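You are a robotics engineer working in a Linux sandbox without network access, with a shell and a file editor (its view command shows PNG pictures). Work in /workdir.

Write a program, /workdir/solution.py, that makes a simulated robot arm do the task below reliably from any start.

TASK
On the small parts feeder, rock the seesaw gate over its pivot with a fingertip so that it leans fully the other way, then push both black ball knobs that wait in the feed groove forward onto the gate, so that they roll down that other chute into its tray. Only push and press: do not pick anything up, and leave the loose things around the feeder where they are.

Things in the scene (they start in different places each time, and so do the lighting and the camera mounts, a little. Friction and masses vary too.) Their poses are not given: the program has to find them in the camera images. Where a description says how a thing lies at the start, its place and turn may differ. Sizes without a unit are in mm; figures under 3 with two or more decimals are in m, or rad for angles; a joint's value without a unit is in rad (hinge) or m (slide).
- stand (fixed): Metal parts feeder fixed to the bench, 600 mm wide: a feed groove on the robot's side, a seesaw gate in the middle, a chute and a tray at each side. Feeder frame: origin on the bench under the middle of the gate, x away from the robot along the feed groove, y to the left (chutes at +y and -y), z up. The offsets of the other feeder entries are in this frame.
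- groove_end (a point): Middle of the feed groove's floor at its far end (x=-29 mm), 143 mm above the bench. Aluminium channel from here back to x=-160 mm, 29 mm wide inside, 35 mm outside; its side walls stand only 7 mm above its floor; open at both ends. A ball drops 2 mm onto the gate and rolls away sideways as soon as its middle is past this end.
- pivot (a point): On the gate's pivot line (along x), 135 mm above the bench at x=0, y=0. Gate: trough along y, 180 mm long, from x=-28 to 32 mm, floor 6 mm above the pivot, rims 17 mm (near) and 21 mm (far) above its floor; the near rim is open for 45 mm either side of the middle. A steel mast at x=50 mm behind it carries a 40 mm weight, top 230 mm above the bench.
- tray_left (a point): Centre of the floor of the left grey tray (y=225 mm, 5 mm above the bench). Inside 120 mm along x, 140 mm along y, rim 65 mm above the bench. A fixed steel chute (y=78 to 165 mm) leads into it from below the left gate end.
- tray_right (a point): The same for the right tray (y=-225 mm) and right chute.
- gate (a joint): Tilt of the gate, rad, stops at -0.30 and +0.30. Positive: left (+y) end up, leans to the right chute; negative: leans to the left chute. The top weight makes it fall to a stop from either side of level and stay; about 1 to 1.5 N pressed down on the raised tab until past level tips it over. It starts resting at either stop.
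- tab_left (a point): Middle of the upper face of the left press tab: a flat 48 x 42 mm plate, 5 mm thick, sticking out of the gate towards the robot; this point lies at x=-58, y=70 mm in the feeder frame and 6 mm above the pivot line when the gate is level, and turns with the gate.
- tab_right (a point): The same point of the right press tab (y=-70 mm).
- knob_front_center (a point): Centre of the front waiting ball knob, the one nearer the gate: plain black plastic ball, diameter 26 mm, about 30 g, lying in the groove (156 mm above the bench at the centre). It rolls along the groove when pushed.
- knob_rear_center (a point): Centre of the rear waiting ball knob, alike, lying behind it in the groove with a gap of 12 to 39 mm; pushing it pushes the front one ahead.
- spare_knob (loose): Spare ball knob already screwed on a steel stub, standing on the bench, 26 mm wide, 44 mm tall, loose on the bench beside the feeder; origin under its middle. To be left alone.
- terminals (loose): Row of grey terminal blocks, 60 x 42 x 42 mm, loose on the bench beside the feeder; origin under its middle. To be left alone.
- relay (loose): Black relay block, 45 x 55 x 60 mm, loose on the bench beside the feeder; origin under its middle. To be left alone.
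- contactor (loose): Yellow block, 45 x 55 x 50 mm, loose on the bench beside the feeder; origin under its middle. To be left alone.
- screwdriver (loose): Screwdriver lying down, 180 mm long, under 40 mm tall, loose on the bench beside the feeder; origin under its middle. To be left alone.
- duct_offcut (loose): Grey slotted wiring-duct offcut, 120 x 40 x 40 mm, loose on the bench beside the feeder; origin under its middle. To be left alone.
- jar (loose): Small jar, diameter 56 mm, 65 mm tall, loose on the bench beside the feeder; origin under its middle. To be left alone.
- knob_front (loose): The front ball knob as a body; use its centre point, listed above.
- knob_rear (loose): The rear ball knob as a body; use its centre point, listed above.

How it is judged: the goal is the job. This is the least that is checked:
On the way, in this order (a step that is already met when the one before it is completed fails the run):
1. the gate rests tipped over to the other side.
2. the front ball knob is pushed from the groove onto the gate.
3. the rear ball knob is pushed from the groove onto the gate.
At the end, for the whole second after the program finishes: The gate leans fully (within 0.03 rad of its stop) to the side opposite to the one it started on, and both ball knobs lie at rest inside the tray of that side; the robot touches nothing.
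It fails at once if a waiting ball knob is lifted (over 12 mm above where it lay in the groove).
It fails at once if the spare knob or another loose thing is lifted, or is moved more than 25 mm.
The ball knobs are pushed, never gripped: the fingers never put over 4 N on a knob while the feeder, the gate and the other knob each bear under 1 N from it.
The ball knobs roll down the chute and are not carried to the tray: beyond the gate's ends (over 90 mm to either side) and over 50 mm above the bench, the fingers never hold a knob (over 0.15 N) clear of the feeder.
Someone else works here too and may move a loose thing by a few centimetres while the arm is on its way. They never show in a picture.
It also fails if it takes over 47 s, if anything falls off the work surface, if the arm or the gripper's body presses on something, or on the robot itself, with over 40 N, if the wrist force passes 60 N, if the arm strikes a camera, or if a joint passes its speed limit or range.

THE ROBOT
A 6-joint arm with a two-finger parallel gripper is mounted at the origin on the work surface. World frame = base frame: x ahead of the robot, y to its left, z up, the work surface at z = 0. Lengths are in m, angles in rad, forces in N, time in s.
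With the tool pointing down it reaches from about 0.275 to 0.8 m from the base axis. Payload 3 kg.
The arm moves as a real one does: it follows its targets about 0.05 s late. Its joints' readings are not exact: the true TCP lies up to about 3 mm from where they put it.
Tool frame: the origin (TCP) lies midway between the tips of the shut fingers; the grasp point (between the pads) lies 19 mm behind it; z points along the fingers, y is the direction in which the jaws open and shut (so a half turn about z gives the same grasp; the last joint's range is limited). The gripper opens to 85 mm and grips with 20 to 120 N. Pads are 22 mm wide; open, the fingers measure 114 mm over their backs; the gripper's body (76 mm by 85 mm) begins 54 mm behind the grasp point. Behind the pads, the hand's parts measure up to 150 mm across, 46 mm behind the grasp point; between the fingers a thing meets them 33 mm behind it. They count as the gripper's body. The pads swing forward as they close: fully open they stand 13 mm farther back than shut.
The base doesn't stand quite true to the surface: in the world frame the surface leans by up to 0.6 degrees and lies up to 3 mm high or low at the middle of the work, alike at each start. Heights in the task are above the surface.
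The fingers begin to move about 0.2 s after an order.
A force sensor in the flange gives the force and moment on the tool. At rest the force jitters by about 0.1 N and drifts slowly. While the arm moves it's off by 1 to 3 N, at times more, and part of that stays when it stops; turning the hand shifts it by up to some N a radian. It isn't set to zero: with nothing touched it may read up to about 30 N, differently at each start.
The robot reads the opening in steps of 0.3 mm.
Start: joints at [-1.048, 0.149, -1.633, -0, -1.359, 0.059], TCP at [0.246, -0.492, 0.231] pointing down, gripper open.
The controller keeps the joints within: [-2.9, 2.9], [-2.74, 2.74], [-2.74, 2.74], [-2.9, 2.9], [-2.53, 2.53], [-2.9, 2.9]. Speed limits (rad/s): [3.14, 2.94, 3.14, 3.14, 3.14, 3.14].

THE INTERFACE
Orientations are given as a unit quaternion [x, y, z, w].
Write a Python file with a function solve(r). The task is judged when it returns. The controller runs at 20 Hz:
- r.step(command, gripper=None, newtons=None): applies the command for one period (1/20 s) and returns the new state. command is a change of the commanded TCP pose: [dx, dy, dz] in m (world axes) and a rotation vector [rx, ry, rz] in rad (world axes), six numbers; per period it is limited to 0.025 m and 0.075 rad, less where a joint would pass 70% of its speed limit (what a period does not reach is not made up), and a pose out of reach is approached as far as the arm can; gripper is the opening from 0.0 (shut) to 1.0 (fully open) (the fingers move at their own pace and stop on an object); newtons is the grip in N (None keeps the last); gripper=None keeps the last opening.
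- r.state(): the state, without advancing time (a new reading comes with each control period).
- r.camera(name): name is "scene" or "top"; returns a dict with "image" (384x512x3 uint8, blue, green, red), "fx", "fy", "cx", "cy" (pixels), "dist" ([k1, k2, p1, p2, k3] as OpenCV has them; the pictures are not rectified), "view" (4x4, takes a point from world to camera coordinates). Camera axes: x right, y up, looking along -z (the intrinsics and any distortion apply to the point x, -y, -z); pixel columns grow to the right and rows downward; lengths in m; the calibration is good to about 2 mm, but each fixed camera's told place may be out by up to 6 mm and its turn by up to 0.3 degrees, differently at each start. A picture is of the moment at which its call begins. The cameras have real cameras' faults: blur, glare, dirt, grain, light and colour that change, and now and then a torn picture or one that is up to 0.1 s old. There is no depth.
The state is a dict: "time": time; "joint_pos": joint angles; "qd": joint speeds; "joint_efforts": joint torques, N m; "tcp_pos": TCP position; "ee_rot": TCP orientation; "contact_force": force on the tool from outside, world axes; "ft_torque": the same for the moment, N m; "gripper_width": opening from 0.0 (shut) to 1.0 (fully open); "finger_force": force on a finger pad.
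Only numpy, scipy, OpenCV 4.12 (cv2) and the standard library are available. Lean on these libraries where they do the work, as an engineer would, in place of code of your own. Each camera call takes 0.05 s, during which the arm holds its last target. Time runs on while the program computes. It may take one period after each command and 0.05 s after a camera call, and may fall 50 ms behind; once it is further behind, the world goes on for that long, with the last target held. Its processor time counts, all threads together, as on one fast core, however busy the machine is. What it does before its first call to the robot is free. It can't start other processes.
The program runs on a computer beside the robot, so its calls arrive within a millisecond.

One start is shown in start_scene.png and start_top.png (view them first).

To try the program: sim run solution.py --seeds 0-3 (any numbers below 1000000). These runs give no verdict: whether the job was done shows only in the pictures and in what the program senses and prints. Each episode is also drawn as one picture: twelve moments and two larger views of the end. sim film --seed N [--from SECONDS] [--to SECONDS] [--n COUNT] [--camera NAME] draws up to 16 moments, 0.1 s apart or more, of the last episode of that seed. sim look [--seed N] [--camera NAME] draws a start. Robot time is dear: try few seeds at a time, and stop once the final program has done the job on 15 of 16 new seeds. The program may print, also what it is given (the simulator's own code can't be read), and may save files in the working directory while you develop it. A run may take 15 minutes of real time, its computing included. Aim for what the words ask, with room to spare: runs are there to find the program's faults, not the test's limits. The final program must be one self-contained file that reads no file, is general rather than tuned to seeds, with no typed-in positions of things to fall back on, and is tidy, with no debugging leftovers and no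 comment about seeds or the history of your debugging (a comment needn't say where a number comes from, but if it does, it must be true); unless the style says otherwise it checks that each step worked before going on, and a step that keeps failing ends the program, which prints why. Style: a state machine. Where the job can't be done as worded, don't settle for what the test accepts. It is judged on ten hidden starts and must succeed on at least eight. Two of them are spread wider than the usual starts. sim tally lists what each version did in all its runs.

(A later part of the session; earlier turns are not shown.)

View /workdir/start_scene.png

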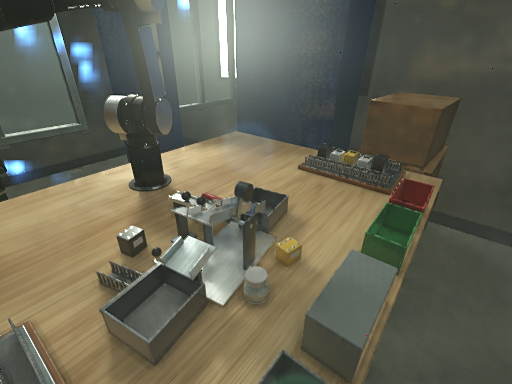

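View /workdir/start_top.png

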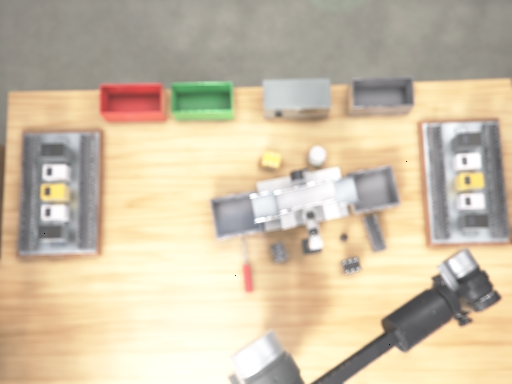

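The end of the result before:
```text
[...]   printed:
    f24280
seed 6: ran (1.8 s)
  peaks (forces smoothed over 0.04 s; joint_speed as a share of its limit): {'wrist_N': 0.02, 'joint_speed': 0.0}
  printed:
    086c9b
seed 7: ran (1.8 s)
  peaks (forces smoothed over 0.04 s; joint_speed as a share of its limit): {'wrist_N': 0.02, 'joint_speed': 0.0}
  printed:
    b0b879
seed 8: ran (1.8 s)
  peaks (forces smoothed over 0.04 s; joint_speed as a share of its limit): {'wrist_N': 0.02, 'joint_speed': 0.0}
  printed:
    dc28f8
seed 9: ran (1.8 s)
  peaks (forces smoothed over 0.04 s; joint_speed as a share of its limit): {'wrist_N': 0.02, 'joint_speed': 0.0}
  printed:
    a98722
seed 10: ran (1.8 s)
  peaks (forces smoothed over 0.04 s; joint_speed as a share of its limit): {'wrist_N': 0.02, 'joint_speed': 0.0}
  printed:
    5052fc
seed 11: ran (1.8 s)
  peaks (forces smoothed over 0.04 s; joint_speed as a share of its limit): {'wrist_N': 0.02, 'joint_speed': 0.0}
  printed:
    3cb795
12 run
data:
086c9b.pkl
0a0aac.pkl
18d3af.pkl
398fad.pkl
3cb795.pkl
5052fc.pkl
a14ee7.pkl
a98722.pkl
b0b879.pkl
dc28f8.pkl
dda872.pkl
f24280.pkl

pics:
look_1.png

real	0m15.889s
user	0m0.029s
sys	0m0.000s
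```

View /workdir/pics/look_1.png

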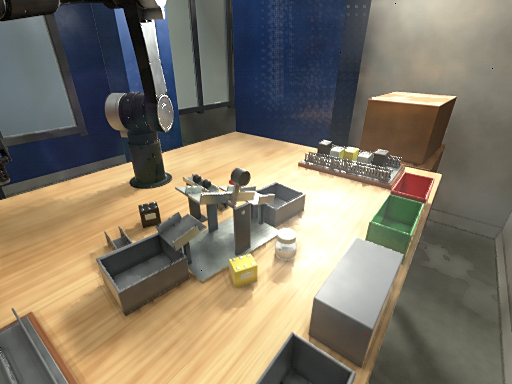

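```bash
cd /workdir; i=0; for h in 18d3af dda872 0a0aac a14ee7 398fad f24280 086c9b b0b879 dc28f8 a98722 5052fc 3cb795; do mv data/$h.pkl data/s$i.pkl; i=$((i+1)); done
cat > /tmp/m.py <<'E'
import pickle,cv2,numpy as np
np.set_printoptions(precision=4,suppress=True)
T=[];S=[]
for i in range(12):
    d=pickle.load(open(f'data/s{i}.pkl','rb'))
    for n in('scene','top'):
        c=d[n][0]
        if i<3: print(n,[round(c[k],1) for k in('fx','fy','cx','cy')],c['dist'],np.linalg.inv(c['view'])[:3])
    T.append(cv2.resize(d['top'][0]['image'][100:310,130:420],None,fx=2,fy=2,interpolation=cv2.INTER_CUBIC))
    S.append(cv2.resize(d['scene'][0]['image'][150:360,60:350],None,fx=2,fy=2,interpolation=cv2.INTER_CUBIC))
print(d['state'])
for n,L in(('t',T),('s',S)): cv2.imwrite(f'/tmp/{n}.png',np.vstack([np.hstack(L[i:i+3]) for i in range(0,12,3)]))
E
python3 /tmp/m.py
```

View /tmp/t.png

View /tmp/s.png

```text
scene [265.7, 265.7, 255.5, 191.5] [ 0.001  -0.0002  0.      0.      0.    ] [[ 0.7818 -0.3096  0.5412  0.9767]
 [ 0.6235  0.3897 -0.6778 -0.5287]
 [-0.0011  0.8674  0.4977  0.5062]]
top [565.8, 565.8, 263.1, 198.6] [0.0956 0.     0.     0.     0.    ] [[-0.0073  0.9872 -0.1595  0.2819]
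 [-1.     -0.0067  0.0045  0.0018]
 [ 0.0034  0.1596  0.9872  1.8388]]
scene [265.7, 265.7, 255.5, 191.5] [ 0.001  -0.0002  0.      0.      0.    ] [[ 0.7935 -0.2785  0.5411  0.9794]
 [ 0.6086  0.3551 -0.7096 -0.5502]
 [ 0.0055  0.8924  0.4512  0.4679]]
top [565.8, 565.8, 263.1, 198.6] [0.0956 0.     0.     0.     0.    ] [[-0.0199  0.9861 -0.1648  0.2644]
 [-0.9998 -0.0201  0.0006  0.0124]
 [-0.0027  0.1648  0.9863  1.8599]]
scene [265.7, 265.7, 255.5, 191.5] [ 0.001  -0.0002  0.      0.      0.    ] [[ 0.7733 -0.2965  0.5604  0.996 ]
 [ 0.6336  0.3959 -0.6647 -0.5226]
 [-0.0248  0.8691  0.494   0.492 ]]
top [565.8, 565.8, 263.1, 198.6] [0.0956 0.     0.     0.     0.    ] [[ 0.0145  0.9865 -0.1634  0.2759]
 [-0.9997  0.0178  0.0189  0.0294]
 [ 0.0216  0.1631  0.9864  1.8651]]
{'time': 0.5, 'joint_pos': array([-1.0481,  0.1496, -1.6335,  0.0001, -1.3595,  0.0589]), 'qd': array([ 0.0022, -0.0002,  0.0009, -0.0005, -0.0011,  0.0004]), 'joint_efforts': array([  0.0578, -39.3763,  20.1606,  -0.6833,  -0.025 ,   0.0307]), 'tcp_pos': array([ 0.246 , -0.4917,  0.2308]), 'ee_rot': array([ 0.8507, -0.5257, -0.0004, -0.0003]), 'contact_force': array([-3.8468,  2.6082, -3.4231]), 'ft_torque': array([ 0.0136,  0.0101, -0.0122]), 'finger_force': 0.0, 'gripper_width': 1.0000936768149882}
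```

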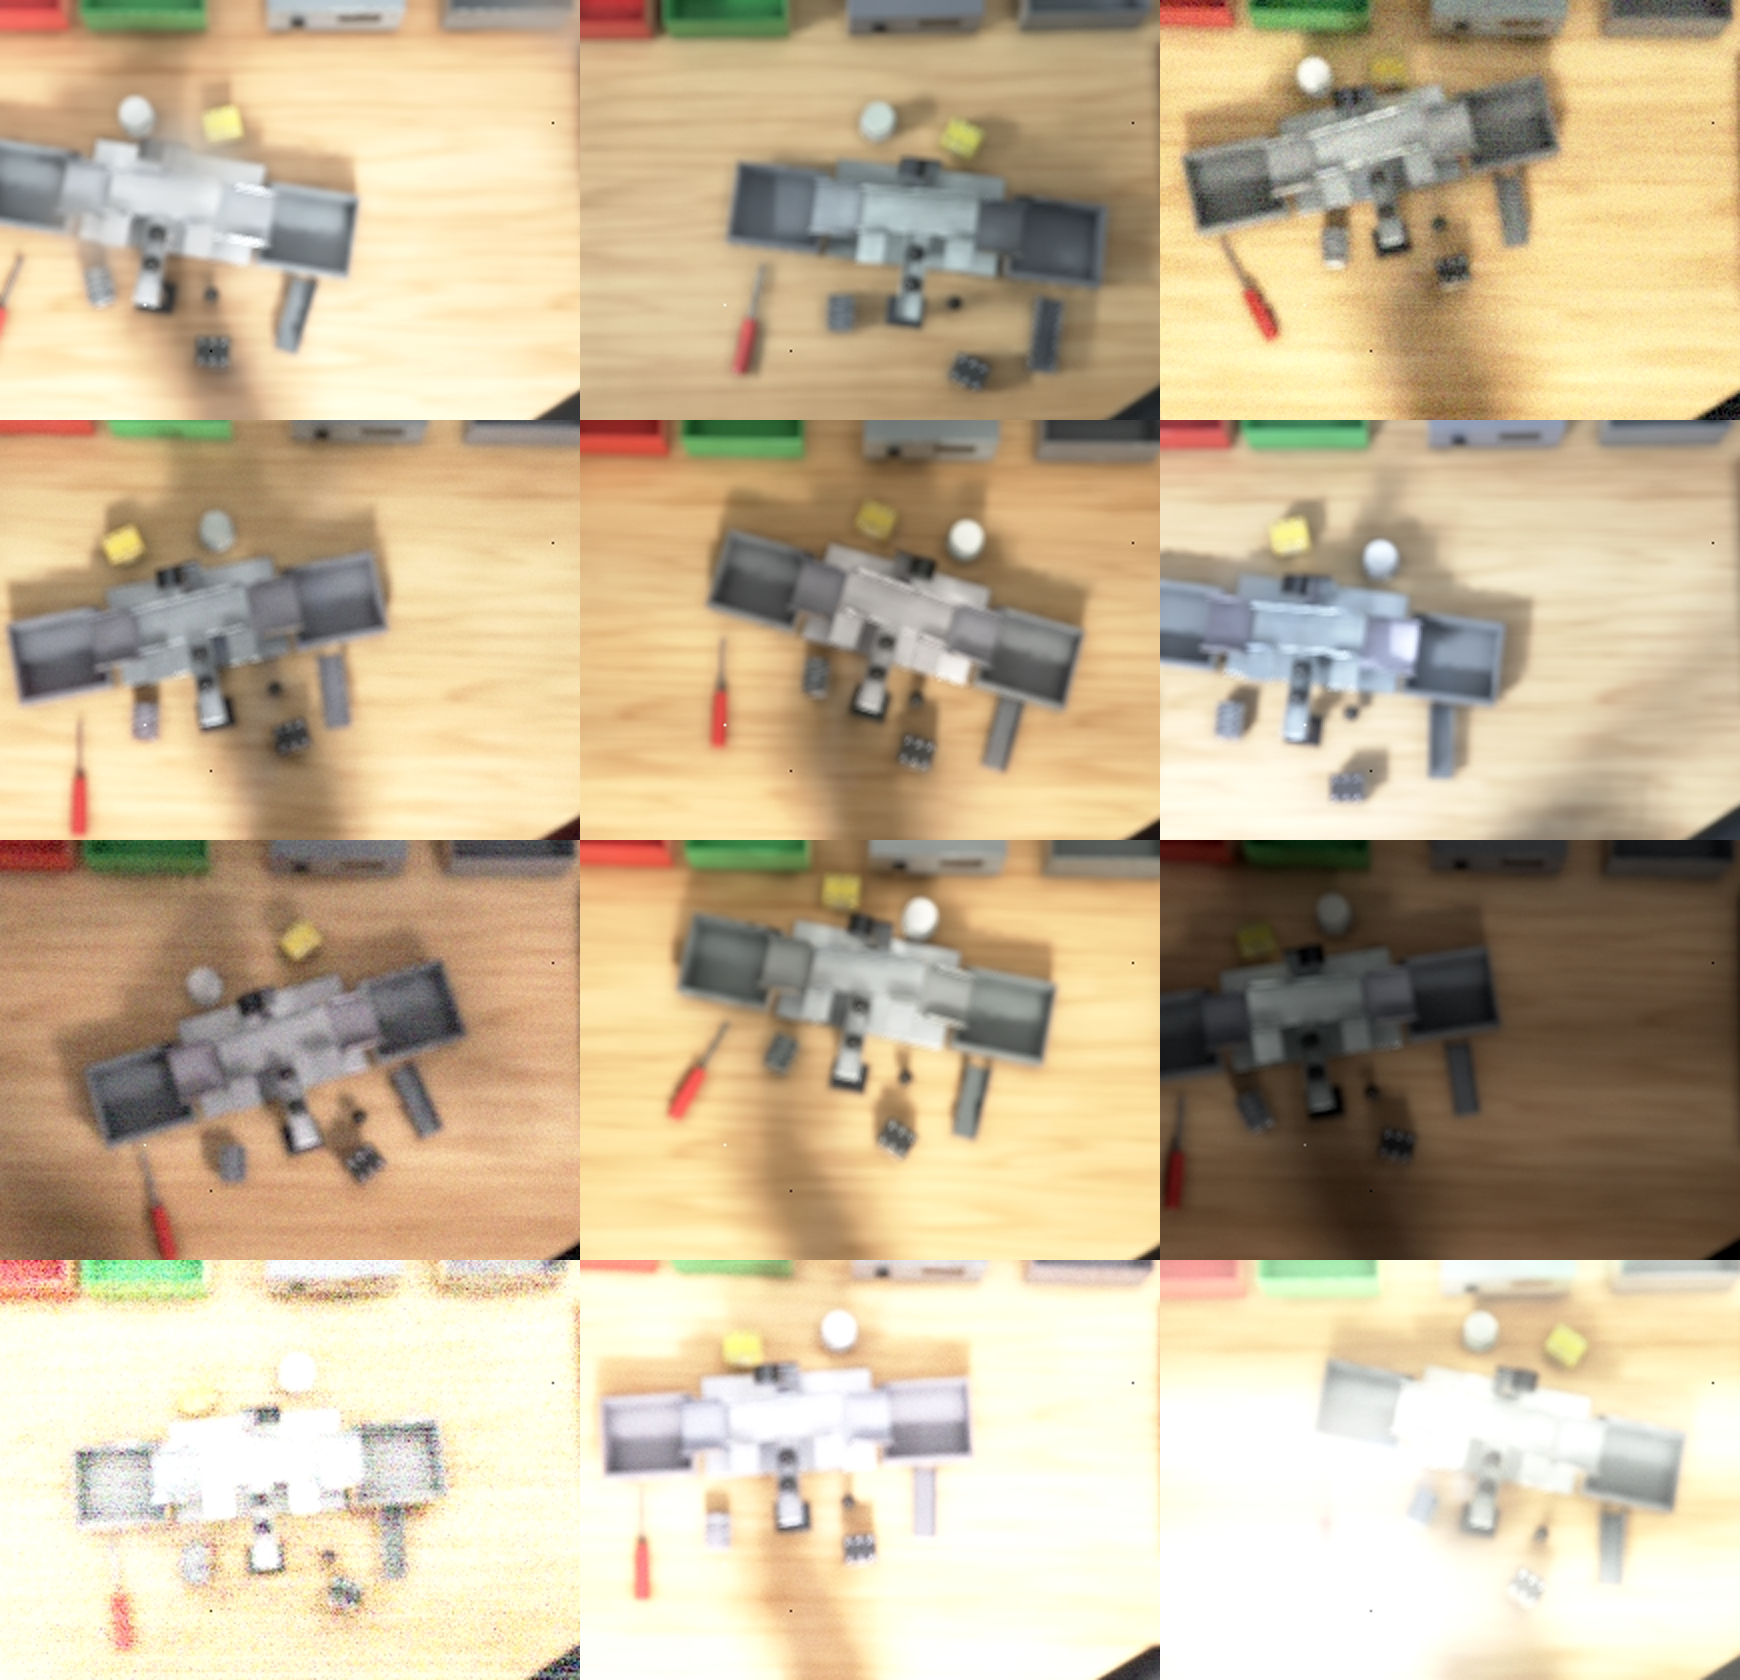

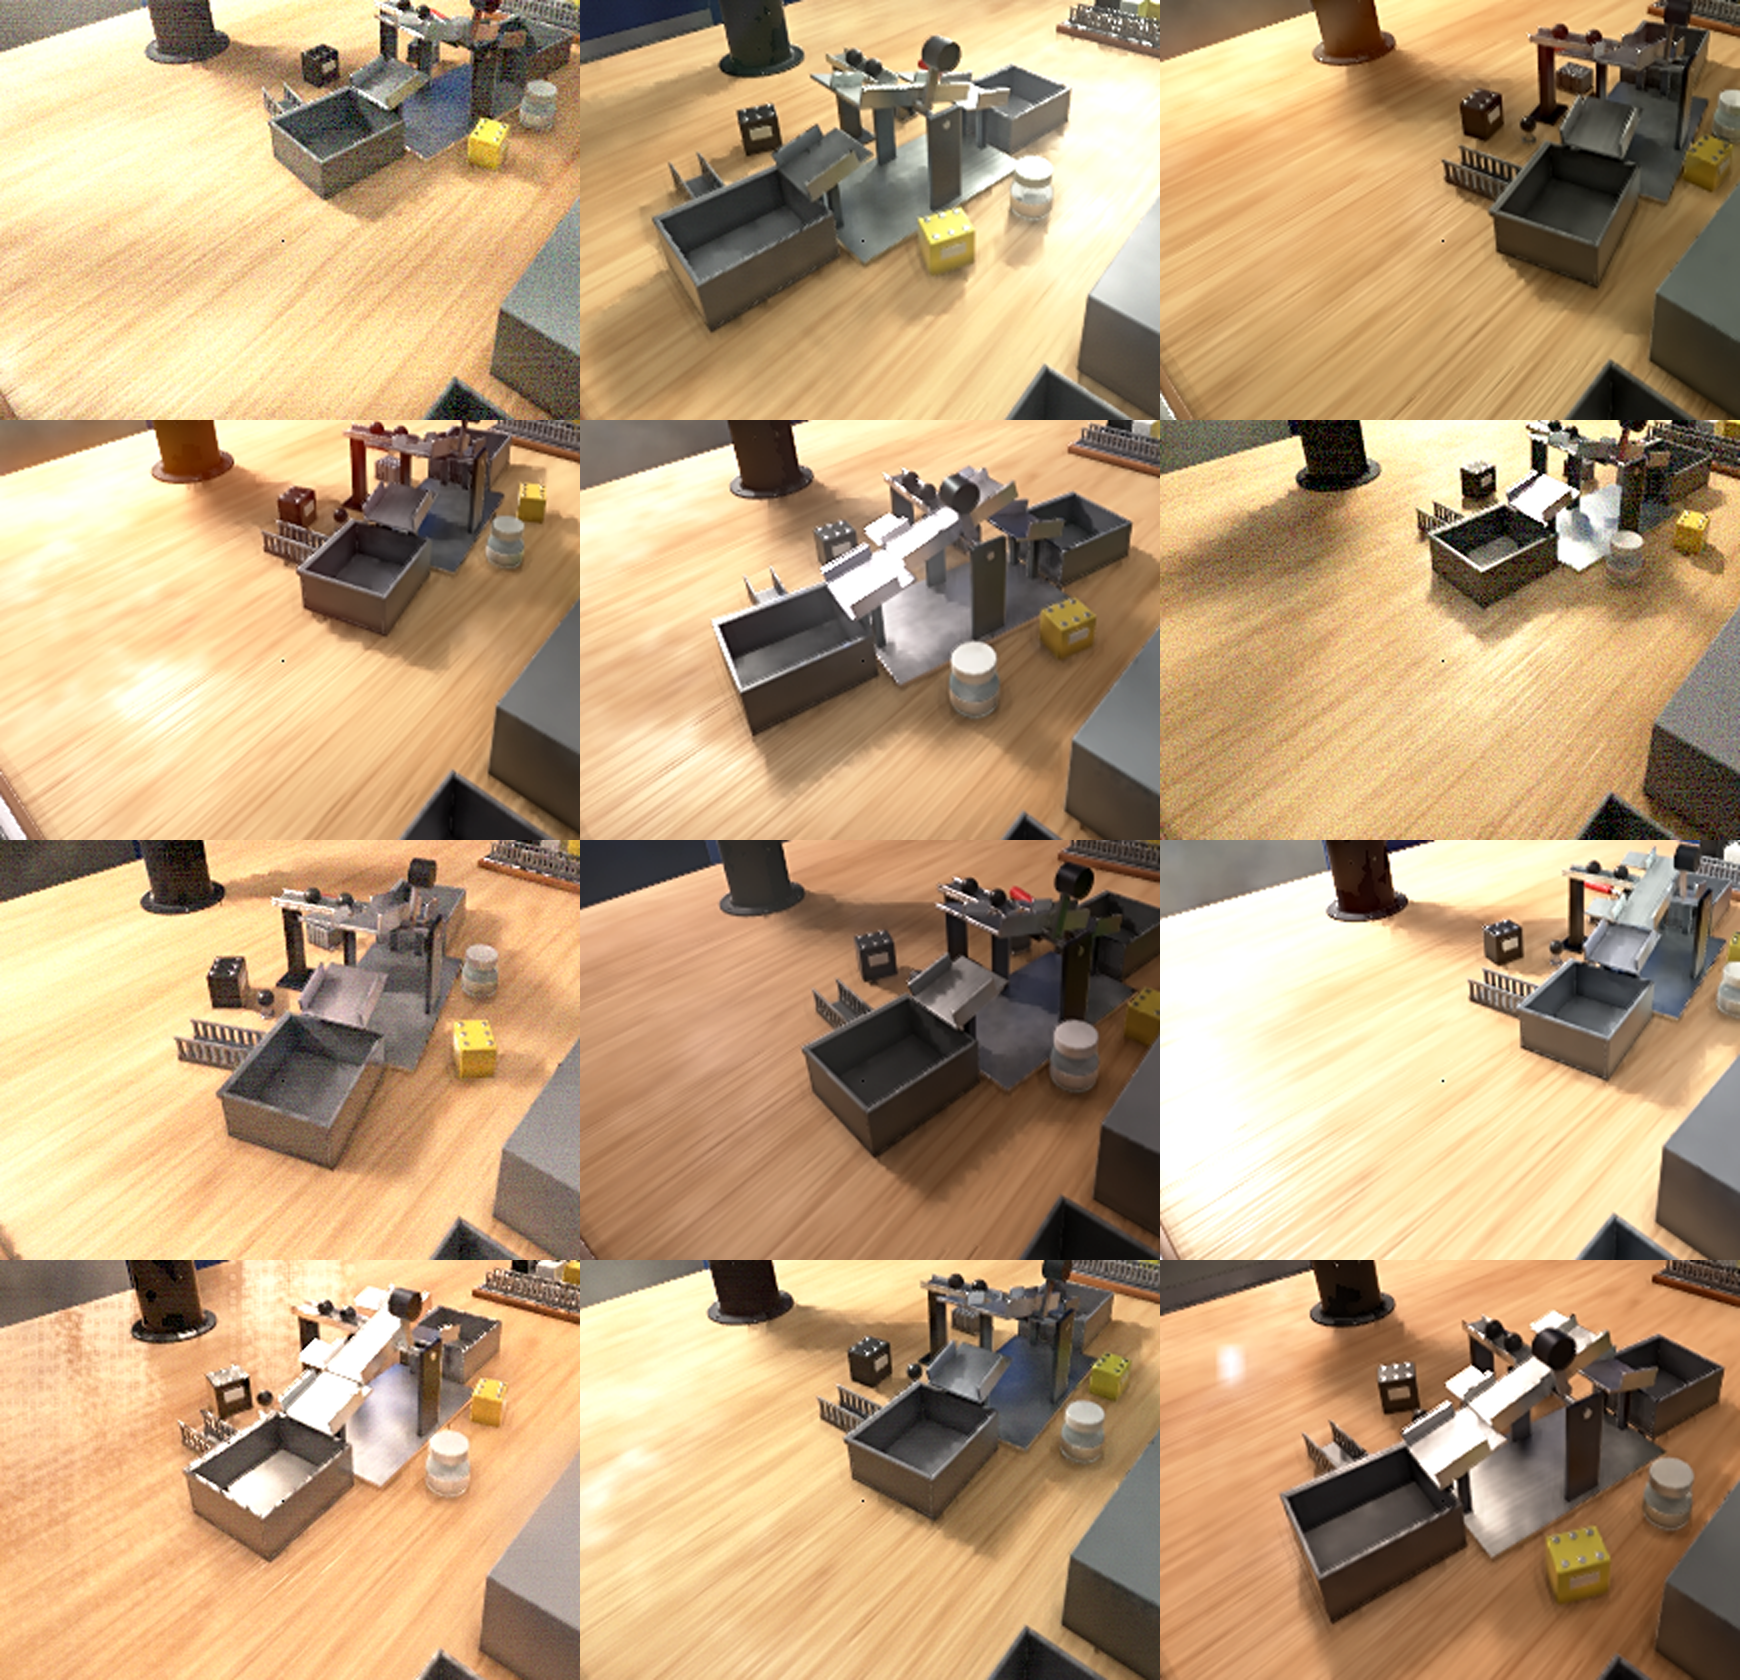

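```bash
cd /workdir; mkdir -p dev; cat > dev/p0.py <<'E'
import pickle,cv2,numpy as np,time
class View:
    def __init__(s,shots):
        c=shots[0]; s.c=c
        s.image=np.median([k['image'] for k in shots],axis=0).astype(np.float32)
        V=np.diag([1,-1,-1.])@np.asarray(c['view'])[:3]; s.R=V[:,:3]; s.t=V[:,3]
    def project(s,p):
        q=p@s.R.T+s.t; u=q[...,:2]/q[...,2:]; r2=(u*u).sum(-1,keepdims=True); k=s.c['dist']
        return u*(1+k[0]*r2+k[1]*r2*r2)*[s.c['fx'],s.c['fy']]+[s.c['cx'],s.c['cy']]
    def sample(s,p):
        return cv2.remap(s.image,s.project(p).astype(np.float32),None,cv2.INTER_LINEAR,borderMode=cv2.BORDER_REPLICATE)
def load(i):
    d=pickle.load(open(f'/workdir/data/s{i}.pkl','rb')); return [View(d[n]) for n in('scene','top')]
def W(pose,p):
    c,s=np.cos(pose[2]),np.sin(pose[2]); return p@np.array([[c,s,0],[-s,c,0],[0,0,1]])+[pose[0],pose[1],0]
def coarse(vs):
    h=.004; xs=np.arange(.1,1.0,h); ys=np.arange(-.65,.65,h)
    G=np.stack(np.meshgrid(xs,ys,[.065],indexing='ij'),-1)[:,:,0]
    F=0
    for v in vs:
        im=cv2.GaussianBlur(np.log(v.sample(G)+10),(0,0),.8)
        gx=cv2.Sobel(im,-1,0,1);gy=cv2.Sobel(im,-1,1,0)
        e=(gx*gx+gy*gy).sum(-1); f=np.stack([(gx*gx-gy*gy).sum(-1),(2*gx*gy).sum(-1)],-1)
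        F=F+f/(e+np.percentile(e,80)+1e-3)[...,None]
    F=cv2.GaussianBlur(F.astype(np.float32),(0,0),1)
    P=[];A=[]
    for s in(-1,1):
        for x in(-.063,.063):
            for y in np.arange(.155,.297,h):P.append((x,s*y,0));A.append(0)
        for x in np.arange(-.06,.061,h):P.append((x,s*.298,0));A.append(np.pi/2)
    P=np.array(P);A=np.array(A);best=[]
    for yaw in np.radians(np.arange(-45,45.1,1.5)):
        T=np.zeros((161,161,2),np.float32); ij=np.rint(W((0,0,yaw),P)[:,:2]/h).astype(int)+80
        np.add.at(T,tuple(ij.T),np.c_[np.cos(2*(A+yaw)),np.sin(2*(A+yaw))]/len(P))
        m=cv2.matchTemplate(F,T,cv2.TM_CCORR);_,sc,_,(j,i)=cv2.minMaxLoc(m)
        best.append((sc,xs[i+80],ys[j+80],yaw))
    return np.array(sorted(best)[::-1])
if __name__=='__main__':
    out={};T=[]
    for i in range(12):
        vs=load(i);t=time.process_time();b=coarse(vs);far=b[(np.abs(b[:,1:]-b[0,1:])>[.03,.03,.12]).any(1)]
        print(i,b[0].round(3),far[0].round(3),time.process_time()-t);out[i]=b[0,1:]
        G=np.stack(np.meshgrid(np.arange(.12,-.2,-.0005),np.arange(.32,-.32,-.0005),[.065],indexing='ij'),-1)[:,:,0]
    pickle.dump(out,open('/tmp/coarse.pkl','wb'))
    for i in(1,4,6,11):
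        v=load(i)[0];c=v.project(W(out[i],np.array([-.02,-.08,.08]))).astype(int)
        T.append(cv2.resize(v.image[c[1]-80:c[1]+85,c[0]-105:c[0]+125],None,fx=4,fy=4,interpolation=cv2.INTER_CUBIC))
    cv2.imwrite('/tmp/a.png',np.vstack([np.hstack(T[:2]),np.hstack(T[2:])]))
E
python3 dev/p0.py
```

View /tmp/a.png

```text
0 [ 0.827  0.548  0.154 -0.157] [ 0.532  0.584  0.154 -0.026] 0.25372312699999994
1 [ 0.932  0.528 -0.11  -0.131] [ 0.511  0.564 -0.114  0.   ] 0.24993199599999993
2 [0.93  0.64  0.086 0.236] [0.562 0.676 0.094 0.105] 0.24855999500000014
3 [1.024 0.532 0.13  0.236] [0.606 0.564 0.134 0.105] 0.24647375500000002
4 [ 1.15   0.572 -0.062 -0.262] [ 0.728  0.604 -0.07  -0.131] 0.23825931200000006
5 [ 1.06   0.528  0.174 -0.131] [ 0.599  0.552  0.17  -0.262] 0.24427361399999992
6 [ 0.917  0.552 -0.022  0.314] [ 0.521  0.58  -0.014  0.183] 0.24208017299999973
7 [ 1.09   0.648 -0.01  -0.183] [ 0.654  0.676 -0.01  -0.052] 0.24645789399999973
8 [0.973 0.604 0.174 0.183] [0.551 0.636 0.178 0.052] 0.24750686499999963
9 [0.991 0.548 0.014 0.052] [0.472 0.52  0.01  0.183] 0.2526298869999999
10 [1.08  0.596 0.09  0.079] [ 0.698  0.624  0.094 -0.052] 0.25166436700000006
11 [ 1.199  0.604 -0.102 -0.209] [ 0.674  0.632 -0.11  -0.34 ] 0.2543480579999997
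[ WARN:0@3.768] global loadsave.cpp:1063 imwrite_ Unsupported depth image for selected encoder is fallbacked to CV_8U.
```

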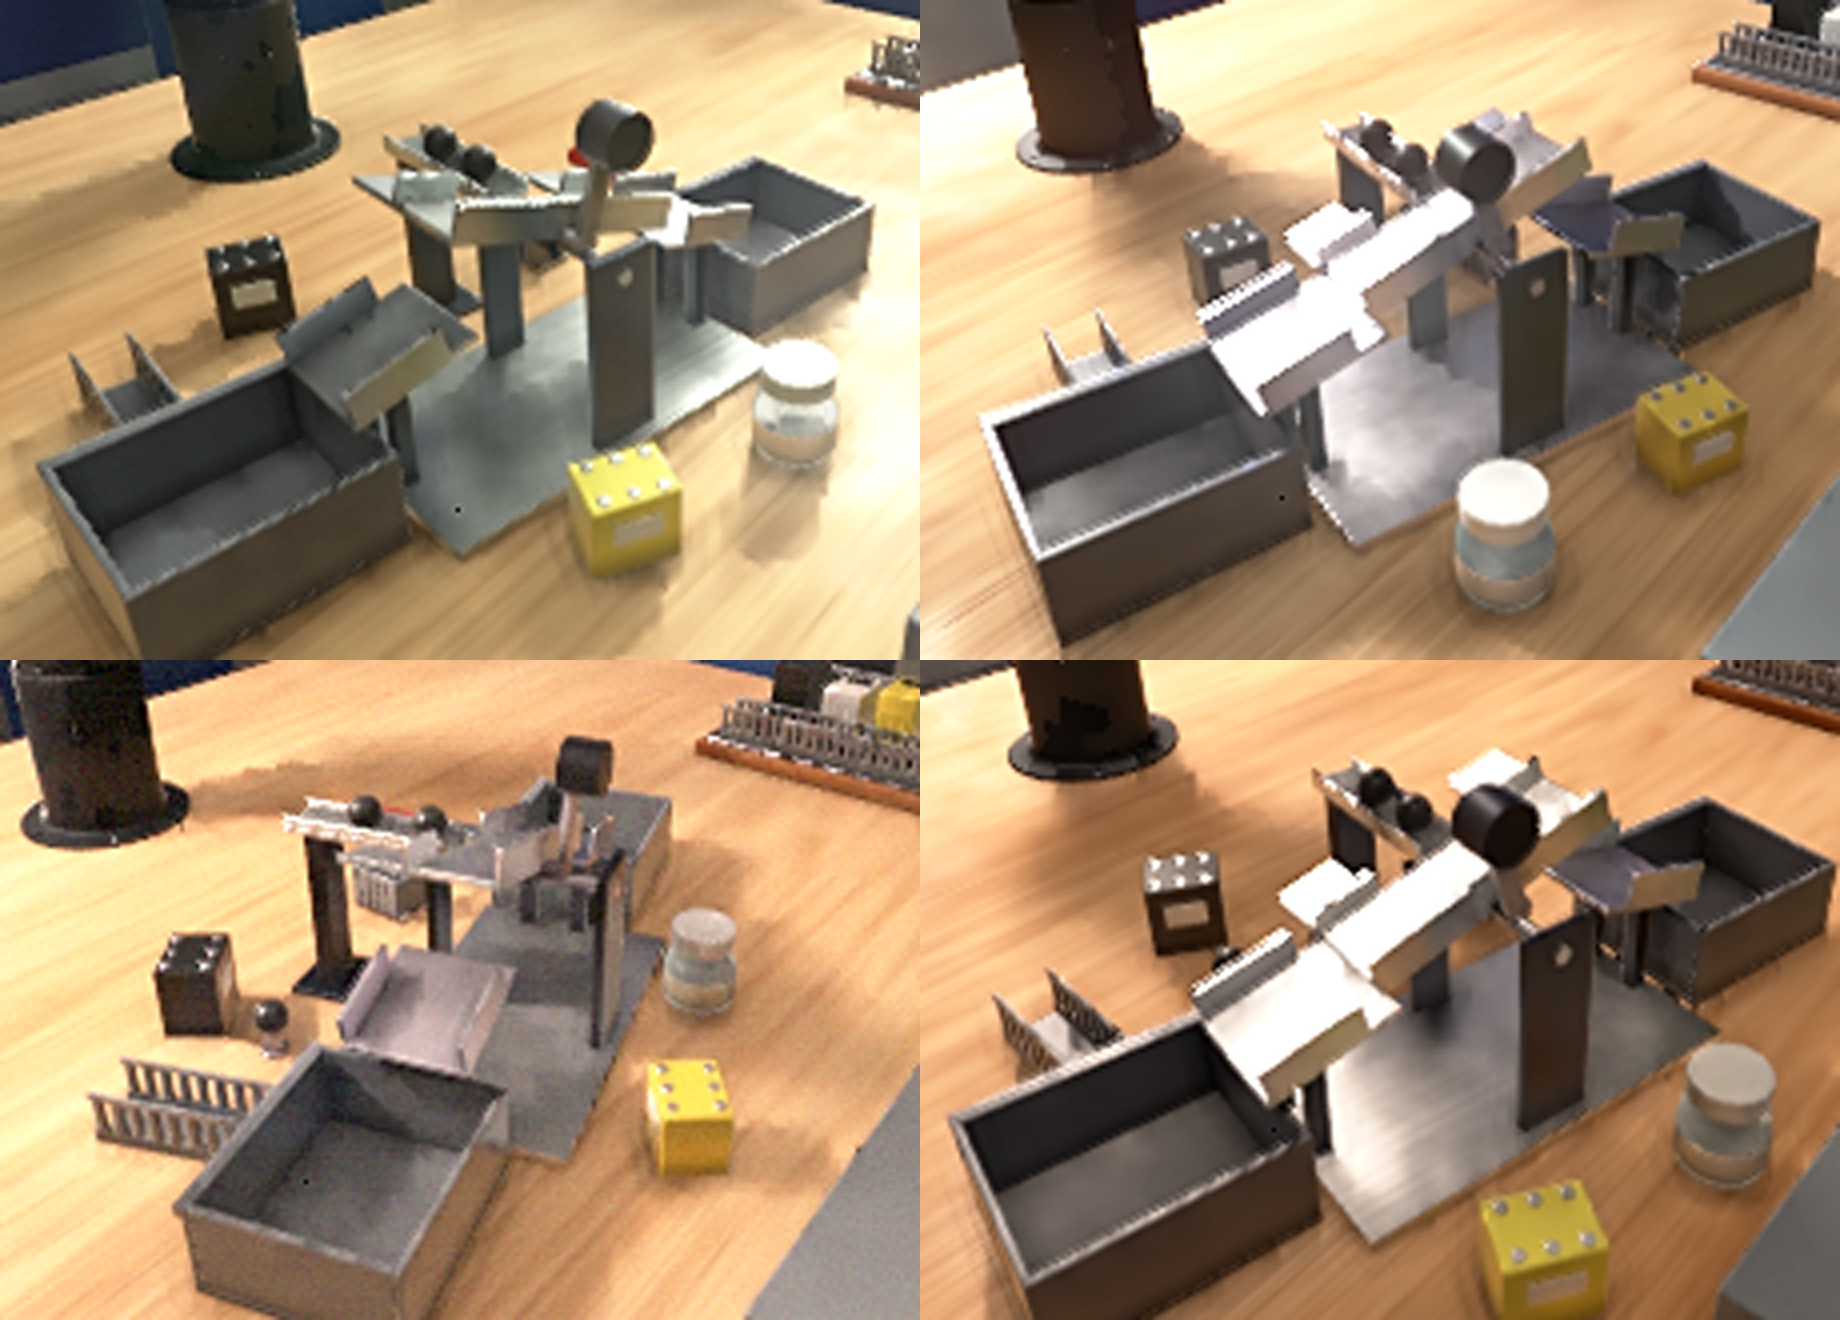

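```bash
cd /workdir; cat > dev/p1.py <<'E'
from p0 import *
from scipy.spatial.transform import Rotation as Rot
from scipy.optimize import least_squares
import itertools,sys
D=dict(lip=6,wall=3,bx0=-75,bx1=85,by=148,bz=4,px0=72,px1=80,py=22,pz=148,gz=140,lx0=-148,lx1=-138,ly=15,fx0=-165,fx1=-120,fy=30,
 cx0=-36,cx1=40,cz=103,ca=.36,cl=93,wx0=35,wx1=65,wh=75,wr=20,tx0=-82,ty0=49,ty1=91,fr=35,gb=2)
def rx(a): return Rot.from_rotvec([a,0,0]).as_matrix()
def boxes(D,g):
    I=np.eye(3);O=np.zeros(3);B=[]
    def b(x,y,z,R=I,o=O,e=True): B.append((np.sort([x,y,z],1).T/1000,R,np.array(o)/1000,e))
    l,w=D['lip'],D['wall']
    for s in(-1,1):
        b((-60-l,60+l),(s*(155-w),s*(295+l)),(64.9,65))
        b((-60-w,60+w),(s*(155-w),s*(295+w)),(0,64.8))
        b((D['cx0'],D['cx1']),(0,s*D['cl']),(-.1,0),rx(-s*D['ca']),(0,s*78,D['cz']))
        b((D['tx0'],-31),(s*D['ty0'],s*D['ty1']),(1,6),rx(g),(0,0,135))
        b((-31,-28),(s*45,s*90),(D['gb'],23),rx(g),(0,0,135))
    b((D['bx0'],D['bx1']),(-D['by'],D['by']),(D['bz']-.1,D['bz']))
    b((D['px0'],D['px1']),(-D['py'],D['py']),(D['bz'],D['pz']))
    b((-160,-29),(-17.5,17.5),(D['gz'],150))
    b((D['lx0'],D['lx1']),(-D['ly'],D['ly']),(4,140))
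    b((D['fx0'],D['fx1']),(-D['fy'],D['fy']),(3.9,4))
    b((-28,32),(-90,90),(D['gb'],6),rx(g),(0,0,135))
    b((32,D['fr']),(-90,90),(D['gb'],27),rx(g),(0,0,135))
    return B
def edges(D,g,eye):
    B=boxes(D,g);P=[];T=[]
    for lim,R,o,e in B:
        le=(eye-o)@R; front=np.array([le<lim[0],le>lim[1]])
        for a in range(3):
            b,c=(a+1)%3,(a+2)%3;n=int((lim[1,a]-lim[0,a])/.006)
            if n<2: continue
            for i,j in itertools.product((0,1),(0,1)):
                if front[i,b]!=front[j,c]:
                    p=np.zeros((n,3));p[:,a]=lim[0,a]+(np.arange(n)+.5)/n*(lim[1,a]-lim[0,a]);p[:,b]=lim[i,b];p[:,c]=lim[j,c]
                    P.append(p@R.T+o);T.append(np.tile(R[:,a],(n,1)))
    c=rx(g)@[0,0,D['wh']/1e3]+[0,0,.135];a0=np.arctan2(*(eye-c)[[2,1]])
    a=a0+np.linspace(0,2*np.pi,24,endpoint=False)+.13;n=np.c_[0*a,np.cos(a),np.sin(a)]
    x=np.where((np.cos(a-a0)>0)==(eye[0]>.05),D['wx0'],D['wx1'])/1e3
    P.append(c+n*D['wr']/1e3+np.outer(x,[1,0,0]));T.append(np.cross([1,0,0],n))
    for s in(-1,1):
        P.append(c+D['wr']/1e3*s*np.array([0,-np.sin(a0),np.cos(a0)])+np.outer(np.linspace(D['wx0']+3,D['wx1']-3,6)/1e3,[1,0,0]));T.append(np.tile([1.,0,0],(6,1)))
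    B.append((np.array([[.037,-.014,.061],[.063,.014,.089]]),rx(g),np.array([0,0,.135]),0))
    P=np.vstack(P);T=np.vstack(T);ok=np.ones(len(P),bool);d=eye-P;d/=np.linalg.norm(d,axis=1)[:,None]
    for lim,R,o,e in B:
        t=(lim[:,None]-(P-o)@R)/(d@R);t0=t.min(0).max(1);t1=t.max(0).min(1)
        ok&=~(t1>np.maximum(t0,0)+1e-5)
    return P[ok],T[ok]
def X(q,p): return Rot.from_rotvec(q[3:]).apply(p)+q[:3]
def eye(v,q): return Rot.from_rotvec(q[3:]).inv().apply(-v.R.T@v.t-q[:3])
def prof(v,q,P,T,rng):
    u=v.project(X(q,P));t=v.project(X(q,P+T*.001))-u;t/=np.linalg.norm(t,axis=1)[:,None];n=t[:,::-1]*[1,-1]
    off=np.arange(-rng,rng+.01,.25);m=(u[:,None]+off[:,None]*n[:,None]).astype(np.float32)
    gx,gy=[cv2.remap(g,m,None,cv2.INTER_CUBIC) for g in v.g]
    a=np.linalg.norm(gx*n[:,0,None,None]+gy*n[:,1,None,None],axis=-1);b=np.linalg.norm(gx*t[:,0,None,None]+gy*t[:,1,None,None],axis=-1)
    return u,n,off,a,b
def prep(v):
    L=cv2.GaussianBlur(np.log(v.image+20),(0,0),.6);L=L-.6*L.mean(-1,keepdims=True)
    v.g=[cv2.Scharr(L,-1,1,0)/32,cv2.Scharr(L,-1,0,1)/32];v.s=np.percentile(np.sqrt((v.g[0]**2+v.g[1]**2).sum(-1)),70)
def score(v,q,P,T):
    u,n,off,a,b=prof(v,q,P,T,.25);return ((a*a-b*b)/(a*a+b*b+4*v.s**2)).mean()
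def match(v,q,P,T,rng):
    u,n,off,a,b=prof(v,q,P,T,rng);s=np.maximum(a-b,0);k=s.argmax(1);w=s.max(1);w=w/(w+2*v.s)*((k>0)&(k<len(off)-1))
    return u+n*off[k,None],n,w
def fit(v,q0,g,D,rs=(4,3,2,1.5,1.5)):
    q=q0.copy()
    for rng in rs:
        P,T=edges(D,g,eye(v,q));m,n,w=match(v,q,P,T,rng)
        q=least_squares(lambda q:np.r_[w*((v.project(X(q,P))-m)*n).sum(1),np.repeat(q[2:5]/[.004,.007,.007]/4,16)],q,loss='soft_l1',f_scale=.4,x_scale=.01).x
    return q,score(v,q,P,T)
def draw(v,q,g,D,k=4):
    P,T=edges(D,g,eye(v,q));c=v.project(X(q,np.array([-.02,-.04,.08]))).astype(int)-[115,80]
    im=cv2.resize(v.image[c[1]:c[1]+165,c[0]:c[0]+230],None,fx=k,fy=k,interpolation=cv2.INTER_CUBIC).clip(0,255).astype(np.uint8)
    for u in (v.project(X(q,P))-c+.5)*k: cv2.circle(im,tuple(u.astype(int)),1,(0,255,0),-1)
    return im
if __name__=='__main__':
    np.set_printoptions(precision=1,suppress=True,linewidth=200)
    C=pickle.load(open('/tmp/coarse.pkl','rb'));V={i:load(i) for i in C};Q={};Gs={}
    for i in C:
        [prep(v) for v in V[i]];q0=np.r_[C[i][:2],0,0,0,C[i][2]]
        r={g:[fit(v,q0,g,D) for v in V[i]] for g in(-.3,.3)}
        Gs[i]=max(r,key=lambda g:r[g][0][1]+r[g][1][1]);Q[i]=[a[0] for a in r[Gs[i]]]
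    for it in range(3):
        for k in D:
            st=(.01 if k=='ca' else 1)*(1.5,1,.5)[it];vals=D[k]+st*np.arange(-4,5)
            def f(x):
                E={**D,k:x};t=0
                for i in C:
                    for v,q in zip(V[i],Q[i]):
                        u,n,off,a,b=prof(v,q,*edges(E,Gs[i],eye(v,q)),0);s=np.maximum(a-b,0);t+=(s/(s+8*v.s)).mean()
                return t
            D[k]=round(float(max(vals,key=f)),3)
        for i in C: Q[i]=[fit(v,q,Gs[i],D)[0] for v,q in zip(V[i],Q[i])]
        print(D,flush=True)
    for i in C: print(i,Gs[i],Q[i][0]*1e3,(Q[i][1]-Q[i][0])*1e3)
    cv2.imwrite('/tmp/a.png',np.vstack([np.hstack([draw(V[i][k],Q[i][k],Gs[i],D) for i,k in row]) for row in(((1,0),(11,0)),((6,0),(4,1)))]))
E
cd dev; time python3 p1.py
```

View /tmp/a.png

```text
{'lip': 1.5, 'wall': 3.0, 'bx0': -70.5, 'bx1': 91.0, 'by': 152.5, 'bz': 1.0, 'px0': 78.0, 'px1': 86.0, 'py': 23.5, 'pz': 142.0, 'gz': 138.5, 'lx0': -148.0, 'lx1': -136.5, 'ly': 16.5, 'fx0': -168.0, 'fx1': -120.0, 'fy': 28.5, 'cx0': -42.0, 'cx1': 40.0, 'cz': 103.0, 'ca': 0.3, 'cl': 90.0, 'wx0': 41.0, 'wx1': 68.0, 'wh': 75.0, 'wr': 18.5, 'tx0': -83.5, 'ty0': 49.0, 'ty1': 91.0, 'fr': 35.0, 'gb': 2.0}
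{'lip': 2.5, 'wall': 3.0, 'bx0': -71.5, 'bx1': 93.0, 'by': 153.5, 'bz': 4.0, 'px0': 77.0, 'px1': 85.0, 'py': 23.5, 'pz': 143.0, 'gz': 138.5, 'lx0': -148.0, 'lx1': -137.5, 'ly': 17.5, 'fx0': -168.0, 'fx1': -120.0, 'fy': 28.5, 'cx0': -44.0, 'cx1': 42.0, 'cz': 104.0, 'ca': 0.29, 'cl': 90.0, 'wx0': 40.0, 'wx1': 68.0, 'wh': 76.0, 'wr': 18.5, 'tx0': -83.5, 'ty0': 49.0, 'ty1': 90.0, 'fr': 35.0, 'gb': 2.0}
{'lip': 2.5, 'wall': 3.0, 'bx0': -71.0, 'bx1': 95.0, 'by': 152.5, 'bz': 5.5, 'px0': 77.5, 'px1': 85.0, 'py': 23.5, 'pz': 144.0, 'gz': 138.5, 'lx0': -147.5, 'lx1': -138.5, 'ly': 18.5, 'fx0': -168.0, 'fx1': -119.5, 'fy': 28.5, 'cx0': -44.5, 'cx1': 43.0, 'cz': 104.0, 'ca': 0.275, 'cl': 91.5, 'wx0': 40.0, 'wx1': 68.0, 'wh': 76.0, 'wr': 18.5, 'tx0': -83.5, 'ty0': 48.0, 'ty1': 90.0, 'fr': 35.0, 'gb': 2.0}
0 -0.3 [ 551.5  147.2    8.6   -0.2    5.4 -165.2] [  9.5   5.   -7.7   6.  -23.    2.7]
1 -0.3 [ 528.1 -109.6   -3.6   -1.     3.5 -142. ] [-2.5  7.2  2.6 -9.  -6.5 -5.7]
2 -0.3 [642.4  83.8   4.5   1.9  -9.3 243.9] [10.3  1.5 -5.4 -7.8  6.1 -3.3]
3 -0.3 [534.9 131.1   0.2  -7.1  -3.6 225.7] [ 2.5 -4.1  0.6 -1.8 -5.1 -4.5]
4 0.3 [ 573.5  -62.     4.4   -2.2    5.9 -264.6] [  2.6  -1.4  -4.7   7.3 -22.4  -5.7]
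5 -0.3 [ 528.4  173.9    1.2   -7.2    4.1 -132.2] [  2.5   0.3  -1.3  -7.2 -13.9 -10.9]
6 -0.3 [558.  -22.    5.4  -3.2  -4.7 314.1] [-2.2  0.8 -2.2 10.3 -6.3  3.6]
7 -0.3 [ 652.2  -11.1    4.    -4.4    6.1 -176.6] [  4.4   1.4  -4.6   8.5 -21.6   8.9]
8 0.3 [610.6 173.1  -2.5  -6.   -2.9 180.1] [ -3.1   3.5   3.1  11.2 -24.4   3.3]
9 0.3 [549.7  12.8   4.9  -1.9   3.4  64.1] [  6.1  -0.5 -20.1  -2.2  -1.3  -8.5]
10 -0.3 [599.1  89.2   5.3   2.2  -3.1  81.1] [ -0.5   1.7  -7.7   1.3 -23.7   2. ]
11 0.3 [ 606.6 -100.5   -1.6   -3.6    3.1 -215.8] [ 0.  -0.8 -6.3  0.2 -4.3 -2.2]

real	2m52.248s
user	2m52.416s
sys	0m0.227s
```

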